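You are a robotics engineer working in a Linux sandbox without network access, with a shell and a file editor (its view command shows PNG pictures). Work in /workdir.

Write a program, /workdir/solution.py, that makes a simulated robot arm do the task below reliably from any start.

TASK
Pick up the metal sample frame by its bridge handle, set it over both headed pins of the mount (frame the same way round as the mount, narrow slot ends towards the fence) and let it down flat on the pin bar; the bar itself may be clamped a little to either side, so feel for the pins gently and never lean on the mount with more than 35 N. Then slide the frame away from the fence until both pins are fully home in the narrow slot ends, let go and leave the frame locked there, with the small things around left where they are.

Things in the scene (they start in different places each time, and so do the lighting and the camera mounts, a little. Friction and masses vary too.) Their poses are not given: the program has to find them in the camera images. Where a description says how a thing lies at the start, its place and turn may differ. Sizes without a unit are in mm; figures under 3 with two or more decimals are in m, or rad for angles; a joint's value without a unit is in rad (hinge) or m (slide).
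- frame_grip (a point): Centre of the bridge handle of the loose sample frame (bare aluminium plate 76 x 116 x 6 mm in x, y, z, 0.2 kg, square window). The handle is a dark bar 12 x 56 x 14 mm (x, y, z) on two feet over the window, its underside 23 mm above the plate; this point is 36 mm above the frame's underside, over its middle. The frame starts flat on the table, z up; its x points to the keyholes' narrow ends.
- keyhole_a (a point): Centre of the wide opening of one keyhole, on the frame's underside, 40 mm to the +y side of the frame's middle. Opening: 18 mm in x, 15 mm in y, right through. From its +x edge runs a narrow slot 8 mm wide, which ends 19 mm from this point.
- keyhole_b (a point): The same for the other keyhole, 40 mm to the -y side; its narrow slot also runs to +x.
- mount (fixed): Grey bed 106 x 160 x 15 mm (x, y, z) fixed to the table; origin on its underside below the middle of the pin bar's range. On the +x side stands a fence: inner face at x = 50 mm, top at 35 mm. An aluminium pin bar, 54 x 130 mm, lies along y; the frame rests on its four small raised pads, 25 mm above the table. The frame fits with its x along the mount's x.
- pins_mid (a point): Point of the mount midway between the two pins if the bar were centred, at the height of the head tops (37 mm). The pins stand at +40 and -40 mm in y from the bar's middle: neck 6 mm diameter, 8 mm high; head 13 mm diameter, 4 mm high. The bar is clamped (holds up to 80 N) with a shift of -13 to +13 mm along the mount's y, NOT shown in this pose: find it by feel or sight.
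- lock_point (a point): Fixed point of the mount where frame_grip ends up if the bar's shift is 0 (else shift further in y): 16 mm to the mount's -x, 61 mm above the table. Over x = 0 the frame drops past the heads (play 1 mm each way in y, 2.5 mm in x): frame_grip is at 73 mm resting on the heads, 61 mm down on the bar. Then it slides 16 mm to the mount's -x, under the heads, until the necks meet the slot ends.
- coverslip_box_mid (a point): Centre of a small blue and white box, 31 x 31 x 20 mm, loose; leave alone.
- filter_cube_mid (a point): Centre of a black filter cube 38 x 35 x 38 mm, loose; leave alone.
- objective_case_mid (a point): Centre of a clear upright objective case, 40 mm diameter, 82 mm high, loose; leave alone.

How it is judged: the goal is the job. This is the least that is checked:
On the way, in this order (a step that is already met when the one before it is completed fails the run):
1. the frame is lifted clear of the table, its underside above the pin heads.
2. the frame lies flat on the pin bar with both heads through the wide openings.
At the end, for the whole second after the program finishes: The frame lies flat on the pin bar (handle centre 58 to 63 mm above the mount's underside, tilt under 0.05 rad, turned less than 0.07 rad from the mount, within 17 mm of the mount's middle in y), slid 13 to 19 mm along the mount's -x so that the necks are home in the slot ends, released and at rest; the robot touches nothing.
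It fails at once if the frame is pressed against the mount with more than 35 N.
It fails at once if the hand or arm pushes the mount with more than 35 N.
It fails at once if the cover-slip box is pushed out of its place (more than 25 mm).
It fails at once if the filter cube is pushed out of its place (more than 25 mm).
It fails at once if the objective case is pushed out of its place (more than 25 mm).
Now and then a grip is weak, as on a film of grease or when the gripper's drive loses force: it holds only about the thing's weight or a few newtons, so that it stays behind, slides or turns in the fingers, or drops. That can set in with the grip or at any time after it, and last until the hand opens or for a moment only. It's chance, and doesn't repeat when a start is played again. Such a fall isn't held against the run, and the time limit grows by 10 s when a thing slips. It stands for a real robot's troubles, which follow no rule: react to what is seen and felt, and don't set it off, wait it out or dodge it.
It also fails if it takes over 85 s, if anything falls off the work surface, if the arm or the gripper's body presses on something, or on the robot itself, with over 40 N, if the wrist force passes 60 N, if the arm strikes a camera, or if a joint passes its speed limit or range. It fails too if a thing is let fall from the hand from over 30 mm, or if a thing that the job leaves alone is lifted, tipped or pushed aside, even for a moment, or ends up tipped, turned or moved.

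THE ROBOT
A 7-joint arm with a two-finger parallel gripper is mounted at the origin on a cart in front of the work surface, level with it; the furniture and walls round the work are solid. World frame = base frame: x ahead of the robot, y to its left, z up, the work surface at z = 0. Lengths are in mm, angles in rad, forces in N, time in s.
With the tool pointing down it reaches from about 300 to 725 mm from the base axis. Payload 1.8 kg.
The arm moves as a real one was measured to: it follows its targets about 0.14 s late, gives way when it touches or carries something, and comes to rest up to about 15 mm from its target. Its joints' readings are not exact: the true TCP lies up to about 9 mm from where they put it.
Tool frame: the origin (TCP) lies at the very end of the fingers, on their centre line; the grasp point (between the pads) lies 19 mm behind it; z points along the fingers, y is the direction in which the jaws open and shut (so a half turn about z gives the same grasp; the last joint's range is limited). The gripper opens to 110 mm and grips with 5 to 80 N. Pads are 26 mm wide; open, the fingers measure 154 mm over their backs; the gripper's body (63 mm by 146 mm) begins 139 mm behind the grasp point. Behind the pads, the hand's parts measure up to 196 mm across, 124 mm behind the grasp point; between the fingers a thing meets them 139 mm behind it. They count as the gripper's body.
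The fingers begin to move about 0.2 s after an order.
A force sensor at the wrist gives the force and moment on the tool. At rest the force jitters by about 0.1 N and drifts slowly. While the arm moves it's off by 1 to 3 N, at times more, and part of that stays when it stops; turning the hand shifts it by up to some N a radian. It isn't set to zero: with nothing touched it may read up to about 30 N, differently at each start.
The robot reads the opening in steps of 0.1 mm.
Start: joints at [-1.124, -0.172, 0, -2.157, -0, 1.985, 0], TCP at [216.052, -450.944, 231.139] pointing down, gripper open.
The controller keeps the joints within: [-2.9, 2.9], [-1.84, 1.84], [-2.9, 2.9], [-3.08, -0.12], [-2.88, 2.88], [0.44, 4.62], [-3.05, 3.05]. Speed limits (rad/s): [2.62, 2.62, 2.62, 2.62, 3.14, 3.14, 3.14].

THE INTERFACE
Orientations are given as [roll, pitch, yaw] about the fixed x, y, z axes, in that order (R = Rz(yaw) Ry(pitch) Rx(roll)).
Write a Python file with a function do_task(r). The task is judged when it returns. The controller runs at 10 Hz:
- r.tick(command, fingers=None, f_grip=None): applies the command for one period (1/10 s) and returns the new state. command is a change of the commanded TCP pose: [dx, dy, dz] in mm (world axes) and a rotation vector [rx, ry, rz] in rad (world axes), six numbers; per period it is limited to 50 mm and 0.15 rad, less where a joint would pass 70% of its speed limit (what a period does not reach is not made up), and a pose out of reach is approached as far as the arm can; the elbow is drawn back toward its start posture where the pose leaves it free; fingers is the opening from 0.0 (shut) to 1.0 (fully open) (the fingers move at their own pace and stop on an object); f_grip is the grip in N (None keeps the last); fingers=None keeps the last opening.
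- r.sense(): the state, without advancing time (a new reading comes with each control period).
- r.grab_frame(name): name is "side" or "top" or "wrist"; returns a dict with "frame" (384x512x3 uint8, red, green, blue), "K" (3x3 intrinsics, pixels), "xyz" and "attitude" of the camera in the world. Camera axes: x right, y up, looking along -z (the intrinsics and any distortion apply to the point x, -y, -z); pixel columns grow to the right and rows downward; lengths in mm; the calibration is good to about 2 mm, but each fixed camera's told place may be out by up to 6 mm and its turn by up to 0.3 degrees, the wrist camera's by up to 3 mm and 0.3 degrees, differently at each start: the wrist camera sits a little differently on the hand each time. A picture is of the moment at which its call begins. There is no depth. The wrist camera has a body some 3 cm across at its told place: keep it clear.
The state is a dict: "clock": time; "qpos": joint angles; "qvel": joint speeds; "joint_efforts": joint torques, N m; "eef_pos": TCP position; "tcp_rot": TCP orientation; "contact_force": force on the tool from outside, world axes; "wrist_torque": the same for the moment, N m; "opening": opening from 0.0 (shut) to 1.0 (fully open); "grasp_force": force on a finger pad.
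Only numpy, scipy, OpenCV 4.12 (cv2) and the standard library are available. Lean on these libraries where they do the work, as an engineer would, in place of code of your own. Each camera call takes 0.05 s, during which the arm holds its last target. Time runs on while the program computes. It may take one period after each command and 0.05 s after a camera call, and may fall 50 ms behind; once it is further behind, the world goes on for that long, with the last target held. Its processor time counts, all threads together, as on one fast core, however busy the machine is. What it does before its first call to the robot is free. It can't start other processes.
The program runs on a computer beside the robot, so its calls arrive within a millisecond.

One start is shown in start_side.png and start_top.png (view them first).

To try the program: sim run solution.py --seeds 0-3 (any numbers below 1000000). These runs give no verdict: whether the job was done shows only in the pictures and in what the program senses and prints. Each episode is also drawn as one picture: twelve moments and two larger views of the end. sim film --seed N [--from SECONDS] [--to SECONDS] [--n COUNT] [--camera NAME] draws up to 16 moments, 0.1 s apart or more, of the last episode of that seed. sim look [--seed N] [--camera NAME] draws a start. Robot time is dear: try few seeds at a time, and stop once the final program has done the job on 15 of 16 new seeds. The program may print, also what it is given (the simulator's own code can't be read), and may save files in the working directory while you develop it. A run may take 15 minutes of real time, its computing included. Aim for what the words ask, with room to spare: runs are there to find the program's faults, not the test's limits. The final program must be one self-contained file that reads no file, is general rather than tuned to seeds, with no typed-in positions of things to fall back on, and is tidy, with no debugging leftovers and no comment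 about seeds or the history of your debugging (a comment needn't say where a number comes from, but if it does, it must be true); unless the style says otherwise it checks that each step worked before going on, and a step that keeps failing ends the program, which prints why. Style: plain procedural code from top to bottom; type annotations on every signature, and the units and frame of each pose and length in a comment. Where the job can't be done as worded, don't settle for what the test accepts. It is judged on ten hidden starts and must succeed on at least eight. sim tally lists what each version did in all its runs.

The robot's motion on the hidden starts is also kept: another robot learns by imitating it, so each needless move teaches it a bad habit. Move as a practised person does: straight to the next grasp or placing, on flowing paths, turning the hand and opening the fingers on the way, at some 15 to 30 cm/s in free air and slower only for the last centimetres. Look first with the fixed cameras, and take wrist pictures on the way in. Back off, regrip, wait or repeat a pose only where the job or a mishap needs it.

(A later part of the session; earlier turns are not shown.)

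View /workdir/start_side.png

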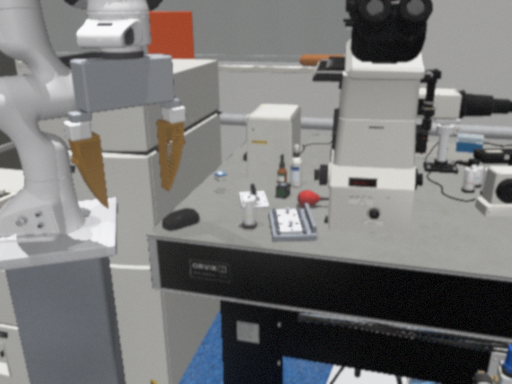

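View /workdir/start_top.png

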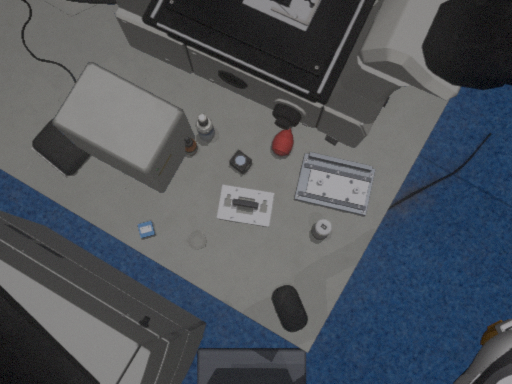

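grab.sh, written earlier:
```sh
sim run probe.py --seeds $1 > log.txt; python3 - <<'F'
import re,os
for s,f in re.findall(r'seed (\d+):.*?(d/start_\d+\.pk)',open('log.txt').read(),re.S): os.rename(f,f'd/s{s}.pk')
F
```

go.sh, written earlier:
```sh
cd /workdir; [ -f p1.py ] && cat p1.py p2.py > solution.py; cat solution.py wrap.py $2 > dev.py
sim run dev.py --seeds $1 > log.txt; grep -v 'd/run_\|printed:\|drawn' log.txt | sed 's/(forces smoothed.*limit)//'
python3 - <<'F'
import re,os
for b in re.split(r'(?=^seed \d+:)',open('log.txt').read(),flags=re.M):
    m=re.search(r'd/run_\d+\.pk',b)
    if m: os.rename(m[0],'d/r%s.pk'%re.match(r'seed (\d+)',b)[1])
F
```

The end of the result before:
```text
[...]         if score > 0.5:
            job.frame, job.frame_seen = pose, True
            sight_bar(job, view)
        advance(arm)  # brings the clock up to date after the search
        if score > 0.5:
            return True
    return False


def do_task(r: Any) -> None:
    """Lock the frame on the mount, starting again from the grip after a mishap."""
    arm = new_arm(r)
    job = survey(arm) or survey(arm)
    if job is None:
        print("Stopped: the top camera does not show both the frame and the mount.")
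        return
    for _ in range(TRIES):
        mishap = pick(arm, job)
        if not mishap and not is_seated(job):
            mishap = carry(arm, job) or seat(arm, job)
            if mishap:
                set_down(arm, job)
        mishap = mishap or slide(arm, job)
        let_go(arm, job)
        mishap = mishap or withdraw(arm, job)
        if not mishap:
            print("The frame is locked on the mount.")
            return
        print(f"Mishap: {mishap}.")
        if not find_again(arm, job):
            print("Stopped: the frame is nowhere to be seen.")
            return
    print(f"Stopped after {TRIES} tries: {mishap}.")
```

```bash
cd /workdir && wc -l solution.py && sed -n 1,400p solution.py
```

```bash
cd /workdir && sed -n 400,800p solution.py
```

```bash
cd /workdir && cat go.sh grab.sh t8.py ed.py; cat dev.py | tail -80; sim tally | tail -40
```

```text
814 solution.py
"""Pick up the sample frame, set it over the mount's two pins and slide it home.

The top camera finds the parts, the wrist camera refines them on the way in and watches the
frame in the fingers, and the wrist force tells when the frame is down and when it is home.

Units are mm, rad, s and N. A *pose* is a 4x4 matrix, in the world unless said otherwise.
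A *waypoint* is the TCP as [x, y, z, roll, pitch, yaw] in the world. The frame's origin is the
middle of its underside. The bar's origin is on the table below the middle of the two pins,
with the mount's axes.
"""
from types import SimpleNamespace as Record
from typing import Any

import cv2
import numpy as np
from numpy import ndarray as Array
from scipy.spatial.transform import Rotation

cv2.setNumThreads(1)

# ---------------------------------------------------------------- the parts

PLATE_TOP = 6.0     # mm above the frame's underside
HANDLE_MID = 36.0   # mm above the frame's underside
SEAT = 25.0         # mm above the table: the pads that the frame rests on
HEAD_TOP = 37.0     # mm above the table
BAR_TOP = 24.0      # mm above the table
CASE_TOP = 82.0     # mm above the table
CASE_RADIUS = 20.0  # mm
SLIDE = 16.0        # mm along the mount's -x
PAD_MID = 19.0      # mm from the TCP back to the grasp point


def box(x0: float, x1: float, y0: float, y1: float, z: float) -> Array:
    """Corners of a level rectangle, anticlockwise from above (mm, the part's frame)."""
    return np.array([[x0, y0, z], [x1, y0, z], [x1, y1, z], [x0, y1, z]], float)


def keyhole(y: float, z: float) -> Array:
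    """Corners of the keyhole at y, anticlockwise from above (mm, the frame's frame)."""
    half = [(-9, -7.5), (9, -7.5), (9, -4), (19, -4)]
    corners = half + [(u, -v) for u, v in reversed(half)]
    return np.array([(u, y + v, z) for u, v in corners], float)


def outline(corners: Array, dark_inside: bool, step: float) -> Array:
    """Edge samples of a polygon: rows of [point, unit vector to the darker side] (mm, the part's frame)."""
    rows = []
    for a, b in zip(corners, np.roll(corners, -1, axis=0)):
        length = np.linalg.norm(b - a)
        inward = np.cross([0, 0, 1], b - a) / length
        count = max(1, round(length / step))
        for share in (np.arange(count) + 0.5) / count:
            rows.append(np.r_[a + share * (b - a), inward if dark_inside else -inward])
    return np.array(rows)


def disc(x: float, y: float, z: float, radius: float, count: int, dark_inside: bool = True) -> Array:
    """Edge samples of a level circle, as in outline (mm, the part's frame)."""
    angle = np.arange(count) * 2 * np.pi / count
    outward = np.c_[np.cos(angle), np.sin(angle), np.zeros(count)]
    return np.c_[[x, y, z] + radius * outward, -outward if dark_inside else outward]


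def inset(edges: Array, distance: float) -> Array:
    """The edge samples moved by distance (mm) to their darker side."""
    return np.c_[edges[:, :3] + distance * edges[:, 3:], edges[:, 3:]]


PLATE = box(-38, 38, -58, 58, PLATE_TOP)
HOLES = [keyhole(-40, PLATE_TOP), keyhole(40, PLATE_TOP), box(-18, 18, -18, 18, PLATE_TOP)]
HANDLE = np.vstack([box(-6, 6, -28, 28, PLATE_TOP), box(-6, 6, -28, 28, 43)])
RIM_EDGES = inset(np.vstack([outline(PLATE, False, 3.0)] + [outline(hole, True, 2.5) for hole in HOLES]),
                  0.22)  # bright metal looks a little larger than it is
SCREW_EDGES = np.vstack([disc(x, y, 7.5, 1.5, 8) for x in (-31, 31) for y in (-25, 25)])
PLATE_EDGES = np.vstack([RIM_EDGES, SCREW_EDGES])
HANDLE_EDGES = outline(box(-6.3, 6.3, -29, 28.5, 40), True, 4.0)
FRAME_EDGES = np.vstack([PLATE_EDGES, HANDLE_EDGES])
BAR = box(-28, 26, -65, 65, BAR_TOP)
BAR_EDGES = np.vstack([outline(BAR, False, 2.5)]
                      + [disc(x, y, SEAT, 3.8, 10) for x in (-23, 17) for y in (-26, 26)]
                      + [disc(0, y, HEAD_TOP, 2.5, 14) for y in (-40, 40)]
                      + [disc(0, y, HEAD_TOP, 6.5, 16) for y in (-40, 40)]
                      + [disc(0, y, 25.5, 1.4, 6) for y in (-58, 58)])
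RAIL_EDGES = np.array([[x, y, 21, -np.sign(x), 0, 0] for x in (-36.5, 36.5) for y in range(-63, 64, 3)])
MOUNT_EDGES = np.vstack([BAR_EDGES, RAIL_EDGES])
SUPPLY = np.array([70.0, 105.0, 215.0])  # mm: half width, half length and height of the tall supply box
SUPPLY_EDGES = outline(box(-66, 66, -100.5, 100.5, 213), False, 6.0)  # its lid
CAP_EDGES = disc(0, 0, CASE_TOP, 16.5, 40, dark_inside=False)

# ---------------------------------------------------------------- poses


def pose_of(position: Any, angles: Any) -> Array:
    """Pose from a position (mm) and [roll, pitch, yaw] (rad)."""
    pose = np.eye(4)
    pose[:3, :3] = Rotation.from_euler("xyz", angles).as_matrix()
    pose[:3, 3] = position
    return pose


def shifted(pose: Array, step: Any) -> Array:
    """The pose moved by [dx, dy, dz] (mm) and turned by a rotation vector (rad), in its own axes."""
    change = np.eye(4)
    change[:3, :3] = Rotation.from_rotvec(step[3:]).as_matrix()
    change[:3, 3] = step[:3]
    return pose @ change


def offset(base: Array, pose: Array) -> Array:
    """The step (mm and rad, in base's axes) that shifts base to pose."""
    relative = np.linalg.inv(base) @ pose
    return np.r_[relative[:3, 3], Rotation.from_matrix(relative[:3, :3]).as_rotvec()]


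def placed(pose: Array, points: Array) -> Array:
    """Points (mm) taken from a pose's own frame to its parent's."""
    return points @ pose[:3, :3].T + pose[:3, 3]


# ---------------------------------------------------------------- seeing


def make_view(shot: dict) -> Record:
    """A picture made ready for edge fitting, with the camera's pose and a mask of the fingers."""
    colour = shot["frame"].astype(np.float32)
    grey = cv2.cvtColor(colour, cv2.COLOR_RGB2GRAY) ** 2 / 255  # roughly linear in light
    level = cv2.GaussianBlur(grey, (0, 0), 1.5) + 4
    slope = np.dstack([cv2.Sobel(grey, cv2.CV_32F, 1, 0), cv2.Sobel(grey, cv2.CV_32F, 0, 1)]) / 8
    red, green, blue = cv2.split(colour)
    orange = (red > 1.7 * blue + 5) & (green > 1.2 * blue + 2) & (green > 0.5 * red)
    fingers = cv2.morphologyEx(orange.astype(np.uint8), cv2.MORPH_OPEN, np.ones((2, 2), np.uint8))
    return Record(slope=slope, level=level, K=np.array(shot["K"], float), camera=told_camera(shot),
                  hidden=cv2.dilate(fingers, np.ones((7, 7), np.uint8)), metal=np.zeros_like(fingers))


def told_camera(shot: dict) -> Array:
    """The camera's pose as the robot tells it, turned to x right, y down, z ahead."""
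    return pose_of(shot["xyz"], shot["attitude"]) @ np.diag([1.0, -1.0, -1.0, 1.0])


def pixels(view: Record, pose: Array, points: Array) -> Array:
    """Where points of a part at pose (mm, the part's frame) lie in the picture."""
    rays = placed(np.linalg.inv(view.camera) @ pose, points) @ view.K.T
    return rays[:, :2] / rays[:, 2:]


def sample(image: Array, where: Array) -> Array:
    """The image's values at a 2-D grid of pixel positions; 0 outside the picture."""
    return cv2.remap(image, where.astype(np.float32), None, cv2.INTER_LINEAR)


def silhouette(view: Record, frame: Array, with_plate: bool) -> Array:
    """Mask of what the handle hides, and the plate too if asked, with the frame at that pose."""
    mask = np.zeros(view.hidden.shape, np.uint8)
    if with_plate:
        for depth in (0, PLATE_TOP):
            faces = [pixels(view, frame, face - [0, 0, depth]) for face in [PLATE] + HOLES]
            mask |= cv2.fillPoly(np.zeros_like(mask), [np.int32(face.round()) for face in faces], 1)
    cv2.fillConvexPoly(mask, cv2.convexHull(np.int32(pixels(view, frame, HANDLE).round())), 1)
    return cv2.dilate(mask, np.ones((5, 5), np.uint8))


def in_sight(view: Record, pose: Array, edges: Array, cover: Array | int = 0) -> Array:
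    """The edge samples that lie in the picture, behind neither the fingers nor the cover mask."""
    clear = np.float32((view.hidden | cover) == 0)
    return edges[sample(clear, pixels(view, pose, edges[:, :3])[None])[0] > 0.9]


def frame_in_sight(view: Record, frame: Array) -> Array:
    """The frame's edge samples that show with the frame at that pose; its rims do not against the bar."""
    handle = silhouette(view, frame, False)
    return np.vstack([in_sight(view, frame, RIM_EDGES, handle | view.metal),
                      in_sight(view, frame, SCREW_EDGES, handle), in_sight(view, frame, HANDLE_EDGES)])


def edge_normals(view: Record, pose: Array, edges: Array) -> tuple[Array, Array]:
    """Pixel position of each edge sample and the unit pixel direction to its darker side."""
    spots = pixels(view, pose, edges[:, :3])
    normals = pixels(view, pose, edges[:, :3] + edges[:, 3:]) - spots
    return spots, normals / np.linalg.norm(normals, axis=1, keepdims=True)


def darkening(view: Record, where: Array, normals: Array) -> tuple[Array, Array]:
    """How fast the picture darkens along each normal: in grey levels, and as a 0..1 edge strength."""
    slope = sample(view.slope, where)
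    along = -np.einsum("nki,ni->nk", slope, normals)
    size = np.linalg.norm(slope, axis=2) + 1e-6
    facing = np.clip(along / size, 0, 1) ** 4
    return along, facing * size / (size + 0.05 * sample(view.level, where) + 0.05)


def agreement(view: Record, pose: Array, edges: Array) -> float:
    """Mean edge strength (0..1) under the samples of a part at pose."""
    if len(edges) < 10:
        return 0.0
    spots, normals = edge_normals(view, pose, edges)
    return float(darkening(view, spots[:, None], normals)[1].mean())


def best_shift(view: Record, pose: Array, edges: Array, reach: float) -> Array:
    """The pose moved in its own x and y, by up to reach (mm), to where its edges agree best."""
    if len(edges) < 20:
        return pose
    steps = np.arange(-reach, reach + 0.1, 1.0)
    grid = np.stack(np.meshgrid(steps, steps), -1).reshape(-1, 2)
    spots, normals = edge_normals(view, pose, edges[::1 + len(edges) * len(grid) // 150_000])
    middle = edges[:, :3].mean(0, keepdims=True)
    axes = pixels(view, pose, middle + np.eye(3)[:2]) - pixels(view, pose, middle)
    score = darkening(view, spots[:, None] + grid @ axes, normals)[1].mean(0)
    return shifted(pose, np.r_[grid[score.argmax()], 0, 0, 0, 0])


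def fit_edges(view: Record, pose: Array, edges: Array, prior: Array, spread: Any,
              reaches: tuple = (4, 2.5, 1.5)) -> Array:
    """The pose that lays the edge samples on the picture's edges, sought within reaches (pixels).

    It is drawn to the prior pose, whose spread is given in mm and rad along the part's axes.
    """
    if len(edges) < 20:
        return pose
    stiffness = np.diag(1 / np.square(spread))
    rows = np.arange(len(edges))
    for reach in reaches:
        spots, normals = edge_normals(view, pose, edges)
        steps = np.arange(-reach - 1, reach + 1.1, 1.0)
        along, strength = darkening(view, spots[:, None] + steps[:, None] * normals[:, None], normals)
        peaks = (along[:, 1:-1] >= along[:, :-2]) & (along[:, 1:-1] > along[:, 2:])
        merit = peaks * strength[:, 1:-1] * np.exp(-0.5 * (steps[1:-1] / reach) ** 2)
        best = merit.argmax(1) + 1
        before, peak, after = along[rows, best - 1], along[rows, best], along[rows, best + 1]
        gaps = steps[best] + np.clip(0.5 * (after - before) / np.maximum(2 * peak - before - after, 1e-3), -1, 1)
        trust = (merit.max(1) > 0.15) * strength[rows, best] ** 2
        jacobian = np.column_stack([np.sum((pixels(view, shifted(pose, nudge), edges[:, :3]) - spots) * normals, 1)
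                                    for nudge in np.eye(6) * 1e-4]) / 1e-4
        pull = offset(pose, prior)
        step = np.zeros(6)
        for scale in (reach, reach / 2, reach / 3, reach / 4):
            weights = trust / (1 + ((gaps - jacobian @ step) / scale) ** 2) ** 2
            step = np.linalg.solve(jacobian.T * weights @ jacobian + stiffness,
                                   jacobian.T * weights @ gaps + stiffness @ pull)
        pose = shifted(pose, step)
    return pose


def search(view: Record, edges: Array, area: Array, height: float, yaws: Array, count: int) -> list[Array]:
    """Likeliest level poses of a flat pattern of edges, its origin at height (mm above the table).

    area is [[x, y], [x, y]]: the low and the high corner of the ground searched (mm, world).
    """
    half = 25  # cells from a template's middle to its rim
    cell = max(3.0, np.linalg.norm(edges[:, :2], axis=1).max() / (half - 1))  # mm per cell of the plan view
    corner = area[0] - half * cell
    xs, ys = (np.arange(low, high + half * cell, cell) for low, high in zip(corner, area[1]))
    ground = np.stack(np.meshgrid(xs, ys, [height + np.median(edges[:, 2])]), -1).reshape(-1, 3)
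    where = pixels(view, np.eye(4), ground).reshape(len(ys), len(xs), 2)
    plan = np.log(sample(view.level, where) + 1)
    slope = np.dstack([cv2.Sobel(plan, cv2.CV_32F, 1, 0), cv2.Sobel(plan, cv2.CV_32F, 0, 1)]) / 8
    slope /= np.linalg.norm(slope, axis=2, keepdims=True) + 0.05
    found = []
    for yaw in yaws:
        turn = pose_of([0, 0, 0], [0, 0, yaw])
        cells = np.int32((placed(turn, edges[:, :3])[:, :2] / cell + half).round())
        template = np.zeros((2 * half + 1, 2 * half + 1, 2), np.float32)
        np.add.at(template, (cells[:, 1], cells[:, 0]), -placed(turn, edges[:, 3:])[:, :2])
        _, score, _, spot = cv2.minMaxLoc(cv2.matchTemplate(slope, template, cv2.TM_CCORR))
        found.append((score, pose_of([*(area[0] + cell * np.array(spot)), height], [0, 0, yaw])))
    return [pose for _, pose in sorted(found, key=lambda item: -item[0])[:count]]


def find_on_table(view: Record, edges: Array, yaws: Array) -> tuple[float, Array]:
    """Agreement and pose of a part standing on the table within the arm's reach, either way round."""
    area = np.array([[300.0, -350.0], [725.0, 350.0]])  # mm, world
    fits = []
    for guess in search(view, edges, area, 0.0, yaws, 3):
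        for turn in (0.0, np.pi):
            start = shifted(guess, [0, 0, 0, 0, 0, turn])
            pose = fit_edges(view, start, edges, start, [10, 10, 0.01, 1e-4, 1e-4, 0.2], (2.5, 1.5))
            fits.append((agreement(view, pose, edges), pose))
    return max(fits, key=lambda fit: fit[0])


def find_loose_frame(view: Record, last: Array) -> tuple[float, Array]:
    """Agreement and pose of the fallen frame, perhaps aslant, within 100 mm and 1 rad of its last pose."""
    area = last[:2, 3] + np.array([[-100.0], [100.0]])
    yaws = np.arctan2(last[1, 0], last[0, 0]) + np.linspace(-1, 1, 21)
    fits = []
    for height in (0.0, 18.0, HEAD_TOP):
        for guess in search(view, PLATE_EDGES, area, height, yaws, 2):
            for roll, pitch in ((0, 0), (0.3, 0), (-0.3, 0), (0, 0.35), (0, -0.35)):
                start = shifted(guess, [0, 0, 0, roll, pitch, 0])
                pose = fit_frame(view, start, [10, 10, 15, 0.2, 0.2, 0.1], (7, 5, 3, 2))
                fits.append((frame_agreement(view, pose), pose))
    pose = fit_frame(view, max(fits, key=lambda fit: fit[0])[1], [5, 5, 10, 0.1, 0.1, 0.1])
    return frame_agreement(view, pose), pose


def fit_frame(view: Record, start: Array, spread: Any, reaches: tuple = (4, 2.5, 1.5)) -> Array:
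    """The frame's pose, fitted from a start pose of the given spread (mm and rad, the frame's axes)."""
    return fit_edges(view, start, frame_in_sight(view, start), start, spread, reaches)


def frame_agreement(view: Record, frame: Array) -> float:
    """How well (0..1) the picture bears out the frame at that pose."""
    return agreement(view, frame, frame_in_sight(view, frame))


# ---------------------------------------------------------------- moving

# The arm is soft and its joints stick, so each command leads the path by what friction, damping,
# inertia and load will take. The figures come from a model fitted to the arm's logged motion.
LINKS = [(0, 0.333, 0), (0, 0, -1), (0, 0.316, 1), (0.0825, 0, 1), (-0.0825, 0.384, -1), (0, 0, 1),
         (0.088, 0, 1)]                                              # a (m), d (m), twist (quarter turns)
FLANGE, TOOL = 0.107, 0.3483                                         # m along the last joint's axis
JOINT_STIFFNESS = np.diag([40, 30, 50, 25, 35, 25, 10])              # N m/rad
FLANGE_STIFFNESS = np.diag([390, 390, 390, 13, 13, 13])              # N/m and N m/rad
JOINT_DAMPING = np.array([4.4, 4.9, 4.7, 3.7, 1.9, 1.4, 0.65])       # N m s/rad
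FRICTION = np.array([0.47, 1.03, 0.2, 0.71, 0.67, 0.29, 0.29])       # N m
SAG = np.array([-0.48, -1.0, 0.2, 0.3, 0, 0, 0])                     # N m that the arm itself lacks
TCP_MASS, TCP_DAMPING = 1.9, 15.0                                    # kg, N s/m
DELAY = 0.186                                                        # s from a command to its effect
TO_MM = np.array([1000, 1000, 1000, 1, 1, 1])
UP = np.array([0, 0, 1, 0, 0, 0])                                    # picks a waypoint's height
ACROSS = 1 - UP                                                      # picks all the rest

FULL_OPENING = 110.0  # mm
AJAR = 0.4            # opening that clears the handle
GENTLE_GRIP = 10.0    # N, while the fingers close and the handle centres between them
FIRM_GRIP = 40.0      # N
WEIGHT = 2.0          # N, the frame's
PACE = 190.0          # mm/s, mean speed of a free move
TURN_RATE = 0.6       # rad/s, mean rate of a free turn
TOUCH = 4.5           # N, more than the force sensor is off while moving
BLOCKED = 12.0        # N, a force at which any move is given up


def new_arm(r: Any) -> Record:
    """The arm's working state. Its path is a base waypoint plus overlapping smooth strokes."""
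    state = r.sense()
    arm = Record(r=r, state=state, clock=state["clock"], strokes=[], trim=np.zeros(6), load=0.0, grip=GENTLE_GRIP,
                 unconfined=np.eye(6), force_zero=np.array(state["contact_force"]), ticks=0)
    arm.base = waypoint_of(tcp(arm))
    arm.command = tcp(arm)
    return arm


def tcp(arm: Record) -> Array:
    """The TCP's pose as the joints read."""
    return pose_of(arm.state["eef_pos"], arm.state["tcp_rot"])


def force(arm: Record) -> Array:
    """The force on the tool (N, world axes) beyond what was read in free air."""
    return arm.state["contact_force"] - arm.force_zero


def waypoint_of(pose: Array) -> Array:
    """The waypoint of a TCP pose; the roll of a tool pointing down is kept near +pi."""
    roll, pitch, yaw = Rotation.from_matrix(pose[:3, :3]).as_euler("xyz")
    return np.r_[pose[:3, 3], roll % (2 * np.pi), pitch, yaw]


def world_gap(start: Array, end: Array) -> Array:
    """The move (mm) and rotation vector (rad) from one pose to another, in world axes."""
    return np.r_[end[:3, 3] - start[:3, 3], Rotation.from_matrix(end[:3, :3] @ start[:3, :3].T).as_rotvec()]


def path_at(arm: Record, time: float) -> Array:
    """The planned waypoint at a clock time (s)."""
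    waypoint = arm.base.copy()
    for start, duration, change in arm.strokes:
        u = min(max((time - start) / duration, 0.0), 1.0)
        waypoint += change * (u * u * (3 - 2 * u) + u - np.sin(2 * np.pi * u) / (2 * np.pi)) / 2
    return waypoint


def path_pose(arm: Record, time: float) -> Array:
    """The planned TCP pose at a clock time (s)."""
    waypoint = path_at(arm, time)
    return pose_of(waypoint[:3], waypoint[3:])


def stroke(arm: Record, goal: Array, duration: float, axes: Any = 1, delay: float = 0.0) -> float:
    """Blend in a stroke that ends the path at the goal TCP pose on the given axes; returns its end (s)."""
    start = arm.clock + DELAY + delay
    arm.strokes.append((start, duration, axes * (waypoint_of(goal) - path_at(arm, np.inf))))
    return start + duration


def halt(arm: Record) -> None:
    """Drop the rest of the path and stop where the arm can."""
    arm.base, arm.strokes = waypoint_of(tcp(arm)) + np.r_[0.06 * velocity(arm), 0, 0, 0], []


def raised(pose: Array, height: float) -> Array:
    """The pose moved up by height (mm, world)."""
    return pose_of([0, 0, height], [0, 0, 0]) @ pose


def jacobians(joints: Array) -> list[Array]:
```

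```text
def jacobians(joints: Array) -> list[Array]:
    """Jacobians (m and rad, world axes) of the TCP and of the flange."""
    link, origins, axes = np.eye(4), [], []
    for (a, d, twist), angle in zip(LINKS, joints):
        link = link @ pose_of([a, 0, 0], [twist * np.pi / 2, 0, 0]) @ pose_of([0, 0, d], [0, 0, angle])
        origins.append(link[:3, 3])
        axes.append(link[:3, 2])
    return [np.vstack([np.cross(axes, origins[-1] + length * axes[-1] - origins).T, np.transpose(axes)])
            for length in (TOOL, FLANGE)]


def velocity(arm: Record) -> Array:
    """The TCP's velocity (mm/s, world axes)."""
    return 1000 * jacobians(arm.state["qpos"])[0][:3] @ arm.state["qvel"]


def advance(arm: Record, fingers: float | None = None) -> None:
    """Follow the path for one control period."""
    state = arm.state
    at_tcp, at_flange = jacobians(state["qpos"])
    error = world_gap(tcp(arm), path_pose(arm, state["clock"]))
    speed_error = (world_gap(path_pose(arm, state["clock"] - 0.05), path_pose(arm, state["clock"] + 0.05)) / 0.1
                   - TO_MM * (at_tcp @ state["qvel"]))
    before, target, after = (path_pose(arm, arm.clock + DELAY + step) for step in (-0.1, 0.0, 0.1))
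    speed = world_gap(before, after) / 0.2
    acceleration = (world_gap(target, after) - world_gap(before, target))[:3] / 0.01
    to_joints = np.linalg.pinv(at_tcp) / TO_MM
    pull = (TCP_MASS * acceleration + TCP_DAMPING * speed[:3]) / 1000 + [0, 0, arm.load]
    wanted = to_joints @ (speed + (error + 0.16 * speed_error) / 0.31)
    torque = FRICTION * np.tanh(wanted / 0.016) + JOINT_DAMPING * (to_joints @ speed) + SAG + pull @ at_tcp[:3]
    give = TO_MM * (at_tcp @ np.linalg.solve(at_flange.T @ FLANGE_STIFFNESS @ at_flange + JOINT_STIFFNESS, torque))
    pace = np.linalg.norm(speed[:3])
    # The trim builds up at low speed and fades at high, in the directions that nothing holds.
    arm.trim += arm.unconfined @ (0.34 * error / (1 + pace / 48) - 0.29 * min(1.0, pace / 100) * arm.trim)
    lead = give + arm.trim + 0.15 * error + 0.06 * speed_error
    command = shifted(target, (lead.reshape(2, 3) @ target[:3, :3]).ravel())
    change = world_gap(arm.command, command)
    change /= max(1.0, np.linalg.norm(change[:3]) / 45, np.linalg.norm(change[3:]) / 0.12)
    arm.command = shifted(arm.command, (change.reshape(2, 3) @ arm.command[:3, :3]).ravel())
    arm.state = arm.r.tick(change.tolist(), fingers, arm.grip)
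    arm.clock = arm.state["clock"]
    arm.ticks += 1


def follow(arm: Record, end: float, fingers: float | None = None) -> None:
    """Follow the path until the clock time end (s), or stop short if the hand is blocked."""
    while arm.clock < end:
        advance(arm, fingers)
        if np.linalg.norm(force(arm)) > BLOCKED:
            halt(arm)
            return


def look(arm: Record, job: Record) -> Record:
    """A wrist picture, taken straight after a control period so that it goes with arm.state."""
    view = make_view(arm.r.grab_frame("wrist"))
    arm.clock += 0.05
    cv2.fillConvexPoly(view.metal, np.int32(pixels(view, job.bar, BAR).round()), 1)
    return view


# ---------------------------------------------------------------- the job

CARRY = 65.0  # mm from the table up to the frame's underside when nothing tall is near
HOVER = 43.0  # the same, just above the pin heads
TRIES = 5
# Points round the fingers when ajar, their carriages and the gripper's body (mm, tool frame).
HAND = np.vstack([outline(box(-x, x, -y, y, -back), True, 8.0)[:, :3]
                  for x, y, back in ((16, 45, 70), (22, 66, 112), (22, 66, 135), (32, 73, 158), (32, 73, 195),
                                     (32, 73, 230))])


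def survey(arm: Record) -> Record | None:
    """The frame's and the bar's pose, and the objective case's place, from the top camera."""
    view = make_view(arm.r.grab_frame("top"))
    yaws = np.arange(-np.pi / 2, np.pi / 2, 0.1)
    frame_score, frame = find_on_table(view, FRAME_EDGES, yaws)
    bar_score, bar = find_on_table(view, MOUNT_EDGES, yaws)
    case_score, case = find_on_table(view, CAP_EDGES, yaws[:1])
    supply_score, supply = find_on_table(view, SUPPLY_EDGES, yaws)
    advance(arm)
    if min(frame_score, bar_score) < 0.45:
        return None
    return Record(frame=frame, frame_seen=False, bar=bar, bar_seen=False,
                  case=case[:3, 3] if case_score > 0.65 else None, supply=supply if supply_score > 0.55 else None,
                  rest=frame, held=np.eye(4), gripped=False)


def room_by_supply(job: Record, grasp: Array) -> float:
    """Least gap (mm) between the hand and the supply box during the job, with that grasp."""
    if job.supply is None:
        return np.inf
    start, goal = raised(job.frame, CARRY), raised(job.bar, CARRY)
    frames = [shifted(start, share * offset(start, goal)) for share in (0.0, 0.15, 0.3, 0.7, 1.0)]
    frames += [job.frame, raised(job.frame, CARRY / 2), raised(job.bar, SEAT)]
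    hand = np.vstack([placed(np.linalg.inv(job.supply) @ frame @ grasp, HAND) for frame in frames])
    return float(np.linalg.norm((np.abs(hand) - SUPPLY).clip(0), axis=1).min())


def choose_grasp(arm: Record, job: Record) -> Array:
    """The TCP pose, in the frame's frame, with which to grip the handle.

    It needs the least turning of the hand, and leans along the handle only to clear the supply box.
    """
    now = waypoint_of(tcp(arm))[5]
    upright = min((pose_of([0, 0, HANDLE_MID], [np.pi, 0, yaw]) for yaw in (-np.pi / 2, np.pi / 2)),
                  key=lambda grip: sum(abs(waypoint_of(part @ grip)[5] - now) for part in (job.frame, job.bar)))
    grasps = []
    for lean in sorted(np.linspace(-0.5, 0.5, 11), key=abs):
        grasps.append(shifted(shifted(upright, [0, 0, 0, 0, lean, 0]), [0, 0, PAD_MID, 0, 0, 0]))
        if room_by_supply(job, grasps[-1]) > 10:
            return grasps[-1]
    return max(grasps, key=lambda grasp: room_by_supply(job, grasp))


def sight_frame(job: Record, view: Record) -> None:
    """Refine the pose of the frame, lying free, from a wrist picture."""
    start = best_shift(view, job.frame, frame_in_sight(view, job.frame), 4 if job.frame_seen else 20)
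    pose = fit_frame(view, start, [5, 5, 8, 0.01, 0.01, 0.05])
    if frame_agreement(view, pose) > 0.5:
        if not job.frame_seen:  # the top camera is off by about as much at the mount
            job.bar = pose_of(pose[:3, 3] - job.frame[:3, 3], [0, 0, 0]) @ job.bar
        job.frame, job.frame_seen = pose, True


def pick(arm: Record, job: Record) -> str:
    """Reach for the handle, looking on the way in, and grip it. Returns the mishap, or ''."""
    grasp = choose_grasp(arm, job)
    left = world_gap(tcp(arm), job.frame @ grasp)[:3]
    height = float(np.clip(-left[2], 0, 130))
    above = shifted(job.frame @ grasp, [0, 0, -height, 0, 0, 0])
    gap = world_gap(tcp(arm), above)
    travel = max(np.linalg.norm(gap[:3]) / PACE, 0.4 + np.linalg.norm(gap[3:]) / TURN_RATE)
    stroke(arm, above, travel)
    end = stroke(arm, job.frame @ grasp, 0.6 + height / 110, delay=max(travel - 0.35 - height / 200, 0.0))
    arm.grip = GENTLE_GRIP
    while arm.clock < end - 0.25 or (arm.clock < end + 1.5 and np.linalg.norm(left) > 3):
        advance(arm, AJAR)
        left = world_gap(tcp(arm), job.frame @ grasp)[:3]
        if np.hypot(*offset(job.frame @ grasp, tcp(arm))[:2]) < 70 and left[2] < -15 and arm.ticks % 2:
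            sight_frame(job, look(arm, job))
            stroke(arm, job.frame @ grasp, 0.8)
        if np.linalg.norm(force(arm)) > BLOCKED:
            return "the hand met something on the way to the handle"
        if left[2] < -30:
            arm.force_zero += 0.3 * force(arm)
        elif not job.frame_seen:
            return "the wrist camera did not find the frame"
    for _ in range(10):
        advance(arm, 0.0)
        if arm.state["opening"] * FULL_OPENING < 14:
            break
    view = look(arm, job)
    start = best_shift(view, job.frame, frame_in_sight(view, job.frame), 5)
    job.frame = job.rest = fit_frame(view, start, [3, 3, 1, 0.005, 0.005, 0.03])
    job.held = np.linalg.inv(tcp(arm)) @ job.frame
    job.gripped = holding(arm)
    return "" if job.gripped else "the fingers did not close on the handle"


def holding(arm: Record) -> bool:
    """Whether the fingers stand as far apart as the handle is thick."""
    return 3.5 < arm.state["opening"] * FULL_OPENING < 17


def sight_held_frame(arm: Record, job: Record, view: Record) -> bool:
    """Check the frame's pose in the fingers and renew it if it has slipped; returns whether it has."""
    expected = tcp(arm) @ job.held
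    score = frame_agreement(view, expected)
    starts = [expected]
    if score < 0.5:
        starts += [job.frame] + [shifted(expected, [0, HANDLE_MID * roll, sink, roll, 0, 0])
                                 for roll, sink in ((0, -10), (0.15, -3), (-0.15, -3), (0.3, -6), (-0.3, -6))]
    fits = [fit_frame(view, start, [1.5, 4, 8, 0.1, 0.02, 0.01], (5, 3, 1.5)) for start in starts]
    best_score, best = max(((frame_agreement(view, pose), pose) for pose in fits), key=lambda fit: fit[0])
    near_side = PLATE[placed(job.held, PLATE)[:, 0] > 0]
    drift = np.linalg.norm(pixels(view, best, near_side) - pixels(view, expected, near_side), axis=1).max()
    slipped = best_score > max(score + 0.1, 0.5) and drift > 1.0
    job.frame = best if slipped else expected
    job.held = np.linalg.inv(tcp(arm)) @ job.frame
    return slipped


def sight_bar(job: Record, view: Record) -> None:
    """Refine the bar's pose from what a wrist picture shows of it past the frame."""
    cover = silhouette(view, job.frame, True)
    view = Record(**{**vars(view), "slope": view.slope * (cover == 0)[..., None]})
    start = best_shift(view, job.bar, in_sight(view, job.bar, MOUNT_EDGES), 2 if job.bar_seen else 10)
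    edges = in_sight(view, start, MOUNT_EDGES, cover)
    pose = fit_edges(view, start, edges, start, [3, 3, 1.5, 0.002, 0.002, 0.01], (3, 2, 1.5))
    lengthwise = np.abs(edges[:, 4]) > 0.7  # the edges that tell where the bar is clamped
    if min(agreement(view, pose, edges[lengthwise]), agreement(view, pose, edges[~lengthwise])) > 0.45:
        job.bar, job.bar_seen = pose, True


def tcp_for(job: Record, x: float, y: float, z: float) -> Array:
    """The TCP pose that holds the frame level with its origin at x, y, z (mm, the bar's frame)."""
    return shifted(job.bar, [x, y, z, 0, 0, 0]) @ np.linalg.inv(job.held)


def frame_on_bar(arm: Record, job: Record) -> Array:
    """The held frame's position (mm) and rotation vector (rad) in the bar's frame."""
    return offset(job.bar, tcp(arm) @ job.held)


def mishap_in_hand(arm: Record, job: Record) -> str:
    """What the fingers and the wrist say has gone wrong while the frame should hang free, or ''."""
    if not holding(arm):
        return "the frame fell from the fingers"
    if np.linalg.norm(force(arm)) > BLOCKED:
        return "the frame caught on something"
    underside = placed(np.linalg.inv(job.bar) @ tcp(arm) @ job.held, PLATE - [0, 0, PLATE_TOP])
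    if underside[:, 2].min() > HEAD_TOP + 4 and np.linalg.norm(force(arm)) < TOUCH:
        arm.force_zero += 0.3 * force(arm)
    return ""


def carry_height(job: Record) -> float:
    """Height for the frame's underside (mm above the table) that clears all on the way to the mount."""
    if job.case is None:
        return CASE_TOP + 25
    for share in np.linspace(0.1, 1.0, 19):
        passing = shifted(job.frame, share * offset(job.frame, job.bar))
        beyond_rim = np.abs(placed(np.linalg.inv(passing), job.case)[:2]) - PLATE[2, :2]
        if np.linalg.norm(beyond_rim.clip(0)) < CASE_RADIUS + 15:
            return CASE_TOP + 25
    return max(CARRY, offset(job.bar, job.frame)[2] + 45)


def carry(arm: Record, job: Record) -> str:
    """Lift the frame and swing it over the pins, watching it and the bar. Returns the mishap, or ''."""
    height = carry_height(job)
    gap = offset(job.bar, job.frame)
    lift_time, sink_time = 0.5 + (height - gap[2]) / 150, 0.6 + (height - HOVER) / 100
    travel = 0.55 + max(np.hypot(*gap[:2]) / 230, np.linalg.norm(gap[3:]) / TURN_RATE)
    wait = lift_time * (0.4 if height < CASE_TOP else 0.6)
    arm.load, arm.grip = WEIGHT, FIRM_GRIP
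    stroke(arm, raised(tcp(arm), height - gap[2]), lift_time, UP)
    stroke(arm, tcp_for(job, 0, 0, HOVER), travel, ACROSS, wait)
    end = stroke(arm, tcp_for(job, 0, 0, HOVER), sink_time, UP, wait + travel - 0.4)
    while arm.clock < end - 0.35:
        advance(arm)
        if mishap := mishap_in_hand(arm, job):
            return mishap
        if arm.ticks % 2:
            view = look(arm, job)
            if sight_held_frame(arm, job, view) and np.hypot(*offset(job.rest, job.frame)[:2]) < 15:
                return "the frame slipped as it was lifted"
            if np.hypot(*frame_on_bar(arm, job)[:2]) < 45:
                sight_bar(job, view)
            stroke(arm, tcp_for(job, 0, 0, HOVER), 0.6)
    return ""


def steer(arm: Record, job: Record, aside: float, height: float | None) -> None:
    """One control period over the pins, steering by sight to aside mm along the bar's y.

    The frame's underside is also steered to height (mm above the table), unless that is None.
    """
    advance(arm)
    if arm.ticks % 2:
        view = look(arm, job)
        sight_held_frame(arm, job, view)
        sight_bar(job, view)
        stroke(arm, tcp_for(job, 0, aside, height or SEAT), 0.6, 1 if height else ACROSS)


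def line_up(arm: Record, job: Record, aside: float) -> str:
    """Bring the keyholes over the heads, aside mm along the bar's y. Returns the mishap, or ''."""
    deadline = arm.clock + 3.0
    while arm.clock < deadline:
        if mishap := mishap_in_hand(arm, job):
            return mishap
        x, y, _, roll, pitch, yaw = frame_on_bar(arm, job) - [0, aside, 0, 0, 0, 0]
        y_soon = y + 0.1 * velocity(arm) @ job.bar[:3, 1]
        if job.bar_seen and np.all(np.abs([x, y, y_soon, roll, pitch, yaw]) < [2.0, 1.2, 1.2, 0.03, 0.03, 0.015]):
            return ""
        steer(arm, job, aside, HOVER)
    return "the keyholes would not line up with the pins" if job.bar_seen else "the wrist camera did not find the pins"


def seat(arm: Record, job: Record) -> str:
    """Let the frame down over the heads until it is felt on the bar. Returns the mishap, or ''.

    Each time it lands on the heads instead, it is lifted off and tried again, then to either side.
    """
    for aside in (0.0, 0.0, 1.0, -1.0):  # mm along the bar's y
        if mishap := line_up(arm, job, aside):
            return mishap
        end = stroke(arm, tcp_for(job, 0, aside, SEAT - 7), 1.3, UP)
        while arm.clock < end + 0.3 and force(arm)[2] < TOUCH:
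            if mishap := mishap_in_hand(arm, job):
                return mishap
            steer(arm, job, aside, None)
        halt(arm)
        sight_held_frame(arm, job, look(arm, job))
        if is_seated(job):
            return ""
        follow(arm, stroke(arm, tcp_for(job, 0, aside, HOVER), 0.5, UP))
    return "the keyholes would not go over the heads"


def set_down(arm: Record, job: Record) -> None:
    """Lower the frame where it is until something bears it."""
    halt(arm)
    drop = max(frame_on_bar(arm, job)[2], 0.0)
    end = stroke(arm, raised(tcp(arm), -drop), 0.3 + drop / 35, UP)
    while arm.clock < end and force(arm)[2] < TOUCH and holding(arm):
        advance(arm)


def is_seated(job: Record) -> bool:
    """Whether the frame, as last seen, lies flat on the bar with the pins through its keyholes."""
    x, y, z, roll, pitch, yaw = offset(job.bar, job.frame)
    return -SLIDE - 3 < x < 7 and abs(y) < 5 and abs(z - SEAT) < 5 and max(abs(roll), abs(pitch), abs(yaw)) < 0.06


def is_home(job: Record) -> bool:
    """Whether the frame, as last seen, is seated with the necks in the slot ends."""
    return is_seated(job) and offset(job.bar, job.frame)[0] < 1.2 - SLIDE


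def slide(arm: Record, job: Record) -> str:
    """Slide the frame from the fence until the slot ends are felt. Returns the mishap, or ''."""
    along_bar = np.r_[job.bar[:3, 1], 0, 0, 0]
    arm.unconfined, arm.load, arm.grip = np.outer(along_bar, along_bar), 0.0, FIRM_GRIP
    stroke(arm, raised(tcp(arm), -1.5), 0.6, UP)
    end = stroke(arm, tcp_for(job, frame_on_bar(arm, job)[0], 0, SEAT), 0.5, ACROSS)
    while abs(frame_on_bar(arm, job)[1]) > 3.0 and arm.clock < end + 1.5:  # necks in line with the slots first
        advance(arm)
    end = stroke(arm, tcp_for(job, -SLIDE - 12, 0, SEAT), 1.15, ACROSS)
    while arm.clock < end + 1.5 and holding(arm):
        advance(arm)
        push = force(arm) @ job.bar[:3, 0]
        stalled = abs(velocity(arm) @ job.bar[:3, 0]) < 6
        if stalled and push > 3.0 and frame_on_bar(arm, job)[0] < 1.2 - SLIDE:
            return ""
        if push > BLOCKED:
            break
        if arm.clock > end - 0.3:  # lean on a little further
            stroke(arm, pose_of(-1.5 * job.bar[:3, 0], [0, 0, 0]) @ path_pose(arm, np.inf), 0.2)
    return "the slot ends were not felt where they should be"


def let_go(arm: Record, job: Record) -> None:
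    """Open the fingers where the hand is."""
    halt(arm)
    arm.load = 0.0
    job.frame = tcp(arm) @ job.held if job.gripped and holding(arm) else job.frame
    job.gripped = False
    for _ in range(8):
        advance(arm, AJAR)
        if arm.state["opening"] > 0.6 * AJAR:
            break
    arm.unconfined = np.eye(6)


def withdraw(arm: Record, job: Record) -> str:
    """Rise clear of the handle and see that the frame stayed home. Returns the mishap, or ''."""
    follow(arm, stroke(arm, raised(tcp(arm), 60), 0.8, UP) - 0.1)
    view = look(arm, job)
    sight_frame(job, view)
    sight_bar(job, view)
    return "" if is_home(job) and frame_agreement(view, job.frame) > 0.3 else "the frame did not stay home"


def find_again(arm: Record, job: Record) -> bool:
    """Find the frame after a mishap: where it was last seen, or else from above. Returns whether it was."""
    view = look(arm, job)
    for start in (job.frame, job.rest):
        pose = fit_frame(view, start, [5, 5, 5, 0.03, 0.03, 0.05])
        if frame_agreement(view, pose) > 0.65:
            job.frame = pose
            return True
    for height in (130.0, 190.0):  # mm, the TCP above the table
        yaw = waypoint_of(tcp(arm))[5]
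        above = pose_of([*job.frame[:2, 3], height], [np.pi, 0, yaw])
        travel = 0.5 + np.hypot(*world_gap(tcp(arm), above)[:2]) / PACE
        stroke(arm, above, 0.9, UP)
        follow(arm, stroke(arm, above, travel, ACROSS, 0.5), 0.8)
        view = look(arm, job)
        score, pose = find_loose_frame(view, job.frame)
        if score > 0.5:
            job.frame, job.frame_seen = pose, True
            sight_bar(job, view)
        advance(arm)  # brings the clock up to date after the search
        if score > 0.5:
            return True
    return False


def do_task(r: Any) -> None:
    """Lock the frame on the mount, starting again from the grip after a mishap."""
    arm = new_arm(r)
    job = survey(arm) or survey(arm)
    if job is None:
        print("Stopped: the top camera does not show both the frame and the mount.")
        return
    for _ in range(TRIES):
        mishap = pick(arm, job)
        if not mishap and not is_seated(job):
```

```text
cd /workdir; [ -f p1.py ] && cat p1.py p2.py > solution.py; cat solution.py wrap.py $2 > dev.py
sim run dev.py --seeds $1 > log.txt; grep -v 'd/run_\|printed:\|drawn' log.txt | sed 's/(forces smoothed.*limit)//'
python3 - <<'F'
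import re,os
for b in re.split(r'(?=^seed \d+:)',open('log.txt').read(),flags=re.M):
    m=re.search(r'd/run_\d+\.pk',b)
    if m: os.rename(m[0],'d/r%s.pk'%re.match(r'seed (\d+)',b)[1])
F
sim run probe.py --seeds $1 > log.txt; python3 - <<'F'
import re,os
for s,f in re.findall(r'seed (\d+):.*?(d/start_\d+\.pk)',open('log.txt').read(),re.S): os.rename(f,f'd/s{s}.pk')
F
import pickle,glob
from solution import *
from multiprocessing import Pool
sh=pickle.load(open('d/s3.pk','rb'))['top'];Y=np.arange(-np.pi/2,np.pi/2,.1)
def f(i):
    v=make_view({**sh,'frame':cv2.imread(f'pics/look_{i}.png')[:,:,::-1].copy()});o=[i]
    for E in(FRAME_EDGES,MOUNT_EDGES):
        sc,T=find_on_table(v,E,Y);F=shifted(T,[0,0,0,0,0,np.pi]);F=fit_edges(v,F,E,F,[10,10,.01,1e-4,1e-4,.2],(2.5,1.5));o+=[sc,sc-agreement(v,F,E),np.arctan2(T[1,0],T[0,0]),T[0,3],T[1,3]]
    sc,T=find_on_table(v,CAP_EDGES,Y[:1]);o+=[sc,*T[:2,3]];sc,T=find_on_table(v,SUPPLY_EDGES,Y);return o+[sc,*T[:2,3]]
R=np.array(Pool(4).map(f,range(1,len(glob.glob('pics/look_*'))+1)));np.set_printoptions(precision=2,suppress=True,linewidth=200)
print(len(R));print(R.min(0));print(R.max(0))
for c in(1,2,6,7,11,14):print(c,R[np.argsort(R[:,c])[:2]])
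s=open('solution.py').read()
def rep(a,b,n=1):
    global s
    assert s.count(a)==n,(s.count(a),a); s=s.replace(a,b)
def between(a,b,new):
    global s
    i=s.index(a);j=s.index(b,i);s=s[:i]+new+s[j:]
def save(): open('solution.py','w').write(s)
            return True
    for height in (130.0, 190.0):  # mm, the TCP above the table
        yaw = waypoint_of(tcp(arm))[5]
        above = pose_of([*job.frame[:2, 3], height], [np.pi, 0, yaw])
        travel = 0.5 + np.hypot(*world_gap(tcp(arm), above)[:2]) / PACE
        stroke(arm, above, 0.9, UP)
        follow(arm, stroke(arm, above, travel, ACROSS, 0.5), 0.8)
        view = look(arm, job)
        score, pose = find_loose_frame(view, job.frame)
        if score > 0.5:
            job.frame, job.frame_seen = pose, True
            sight_bar(job, view)
        advance(arm)  # brings the clock up to date after the search
        if score > 0.5:
            return True
    return False


def do_task(r: Any) -> None:
    """Lock the frame on the mount, starting again from the grip after a mishap."""
    arm = new_arm(r)
    job = survey(arm) or survey(arm)
    if job is None:
        print("Stopped: the top camera does not show both the frame and the mount.")
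        return
    for _ in range(TRIES):
        mishap = pick(arm, job)
        if not mishap and not is_seated(job):
            mishap = carry(arm, job) or seat(arm, job)
            if mishap:
                set_down(arm, job)
        mishap = mishap or slide(arm, job)
        let_go(arm, job)
        mishap = mishap or withdraw(arm, job)
        if not mishap:
            print("The frame is locked on the mount.")
            return
        print(f"Mishap: {mishap}.")
        if not find_again(arm, job):
            print("Stopped: the frame is nowhere to be seen.")
            return
    print(f"Stopped after {TRIES} tries: {mishap}.")

import pickle as _pk, time as _tm
_LOG=[];_PIC=[];_EV=[]
class _R:
    def __init__(s,r): s.r=r
    def sense(s): return s.r.sense()
    def grab_frame(s,n):
        f=s.r.grab_frame(n);_PIC.append(dict(n=n,shot=f,state=s.r.sense(),t=_G['arm'].clock if 'arm' in _G else 0,st=_G['arm'].state if 'arm' in _G else None));return f
    def tick(s,c,f=None,g=None):
        if _FAULT: c,f,g=_FAULT(c,f,g)
        st=s.r.tick(c,f,g);a=_G['arm'];j=_G.get('job')
        _LOG.append(dict(s=st,c=c,f=f,ref=path_at(a,st['clock']),F=st['contact_force']-a.force_zero,ph=_G.get('ph'),cmd=waypoint_of(a.command),rel=offset(j.bar,pose_of(st['eef_pos'],st['tcp_rot'])@j.held) if j else np.zeros(6)))
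        if j and _PIC and 'frame' not in _PIC[-1]: _PIC[-1].update(frame=j.frame,bar=j.bar,held=j.held,seen=j.bar_seen,ph=_G.get('ph'))
        return st
_G={};_FAULT=None
def _w(n):
    f=globals()[n]
    def g(*a,**k):
        old=_G.get('ph');_G['ph']=n;o=f(*a,**k)
        if n=='new_arm':_G['arm']=o
        if n=='survey':_G['job']=o
        _EV.append(f"{n}@{_G['arm'].clock:.1f}"+(f'[{o}]' if isinstance(o,str) and o else ''));_G['ph']=old;return o
    globals()[n]=g
for _n in 'new_arm survey pick carry line_up seat slide let_go withdraw find_again set_down'.split(): _w(_n)
_do=do_task
def do_task(r):
    try: _do(_R(r))
    finally:
        j=_G.get('job');print(' '.join(_EV[1:]))
        if j: _PIC[-1].update(frame=j.frame,bar=j.bar,held=j.held,seen=j.bar_seen,ph='end');print('final',offset(j.bar,j.frame).round(3).tolist())
        n=f'd/run_{_tm.time_ns()}.pk';_pk.dump((_LOG,_PIC),open(n,'wb'));print(n)
_S={'on':0}
def _FAULT(c,f,g):
    a,j=_G['arm'],_G.get('job')
    if _S['on']==0 and _G.get('ph') in ('carry',) and np.hypot(*frame_on_bar(a,j)[:2])<100: _S['on']=1;print('fault',round(a.clock,2));return c,0.13,5
    if _S['on']==1: _S['on']=2;return c,0.13,5
    if _S['on']==2: _S['on']=3;return c,0.0 if f is None else f,g
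    return c,f,g
versions 1-8: 32 runs
version 9, dev.py: 1 runs, on seeds 23; peak wrist force 6 N, highest fall 0 mm, largest shift of a thing to be left alone 0 mm
version 10, dev.py: 1 runs, on seeds 4; peak wrist force 8 N, highest fall 38 mm, largest shift of a thing to be left alone 0 mm
version 11, dev.py: 1 runs, on seeds 8; peak wrist force 8 N, highest fall 19 mm, largest shift of a thing to be left alone 0 mm
version 12, dev.py: 1 runs, on seeds 2; peak wrist force 18 N, highest fall 11 mm, largest shift of a thing to be left alone 0 mm
version 13, dev.py: 1 runs, on seeds 2; peak wrist force 13 N, highest fall 10 mm, largest shift of a thing to be left alone 0 mm
version 14, dev.py: 1 runs, on seeds 1; peak wrist force 15 N, highest fall 8 mm, largest shift of a thing to be left alone 0 mm
version 15, dev.py: 1 runs, on seeds 3; peak wrist force 7 N, highest fall 10 mm, largest shift of a thing to be left alone 0 mm
version 16, dev.py: 1 runs, on seeds 9; peak wrist force 61 N, highest fall 12 mm, largest shift of a thing to be left alone 0 mm
version 17, dev.py: 2 runs, on seeds 25,51; peak wrist force 57 N, highest fall 0 mm, largest shift of a thing to be left alone 0 mm
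version 18, dev.py: 1 runs, on seeds 51; peak wrist force 8 N, highest fall 0 mm, largest shift of a thing to be left alone 0 mm
version 19, dev.py: 1 runs, on seeds 2; peak wrist force 13 N, highest fall 13 mm, largest shift of a thing to be left alone 0 mm
version 20, dev.py: 1 runs, on seeds 9; peak wrist force 9 N, highest fall 16 mm, largest shift of a thing to be left alone 0 mm
The program as it stands hasn't run.
```

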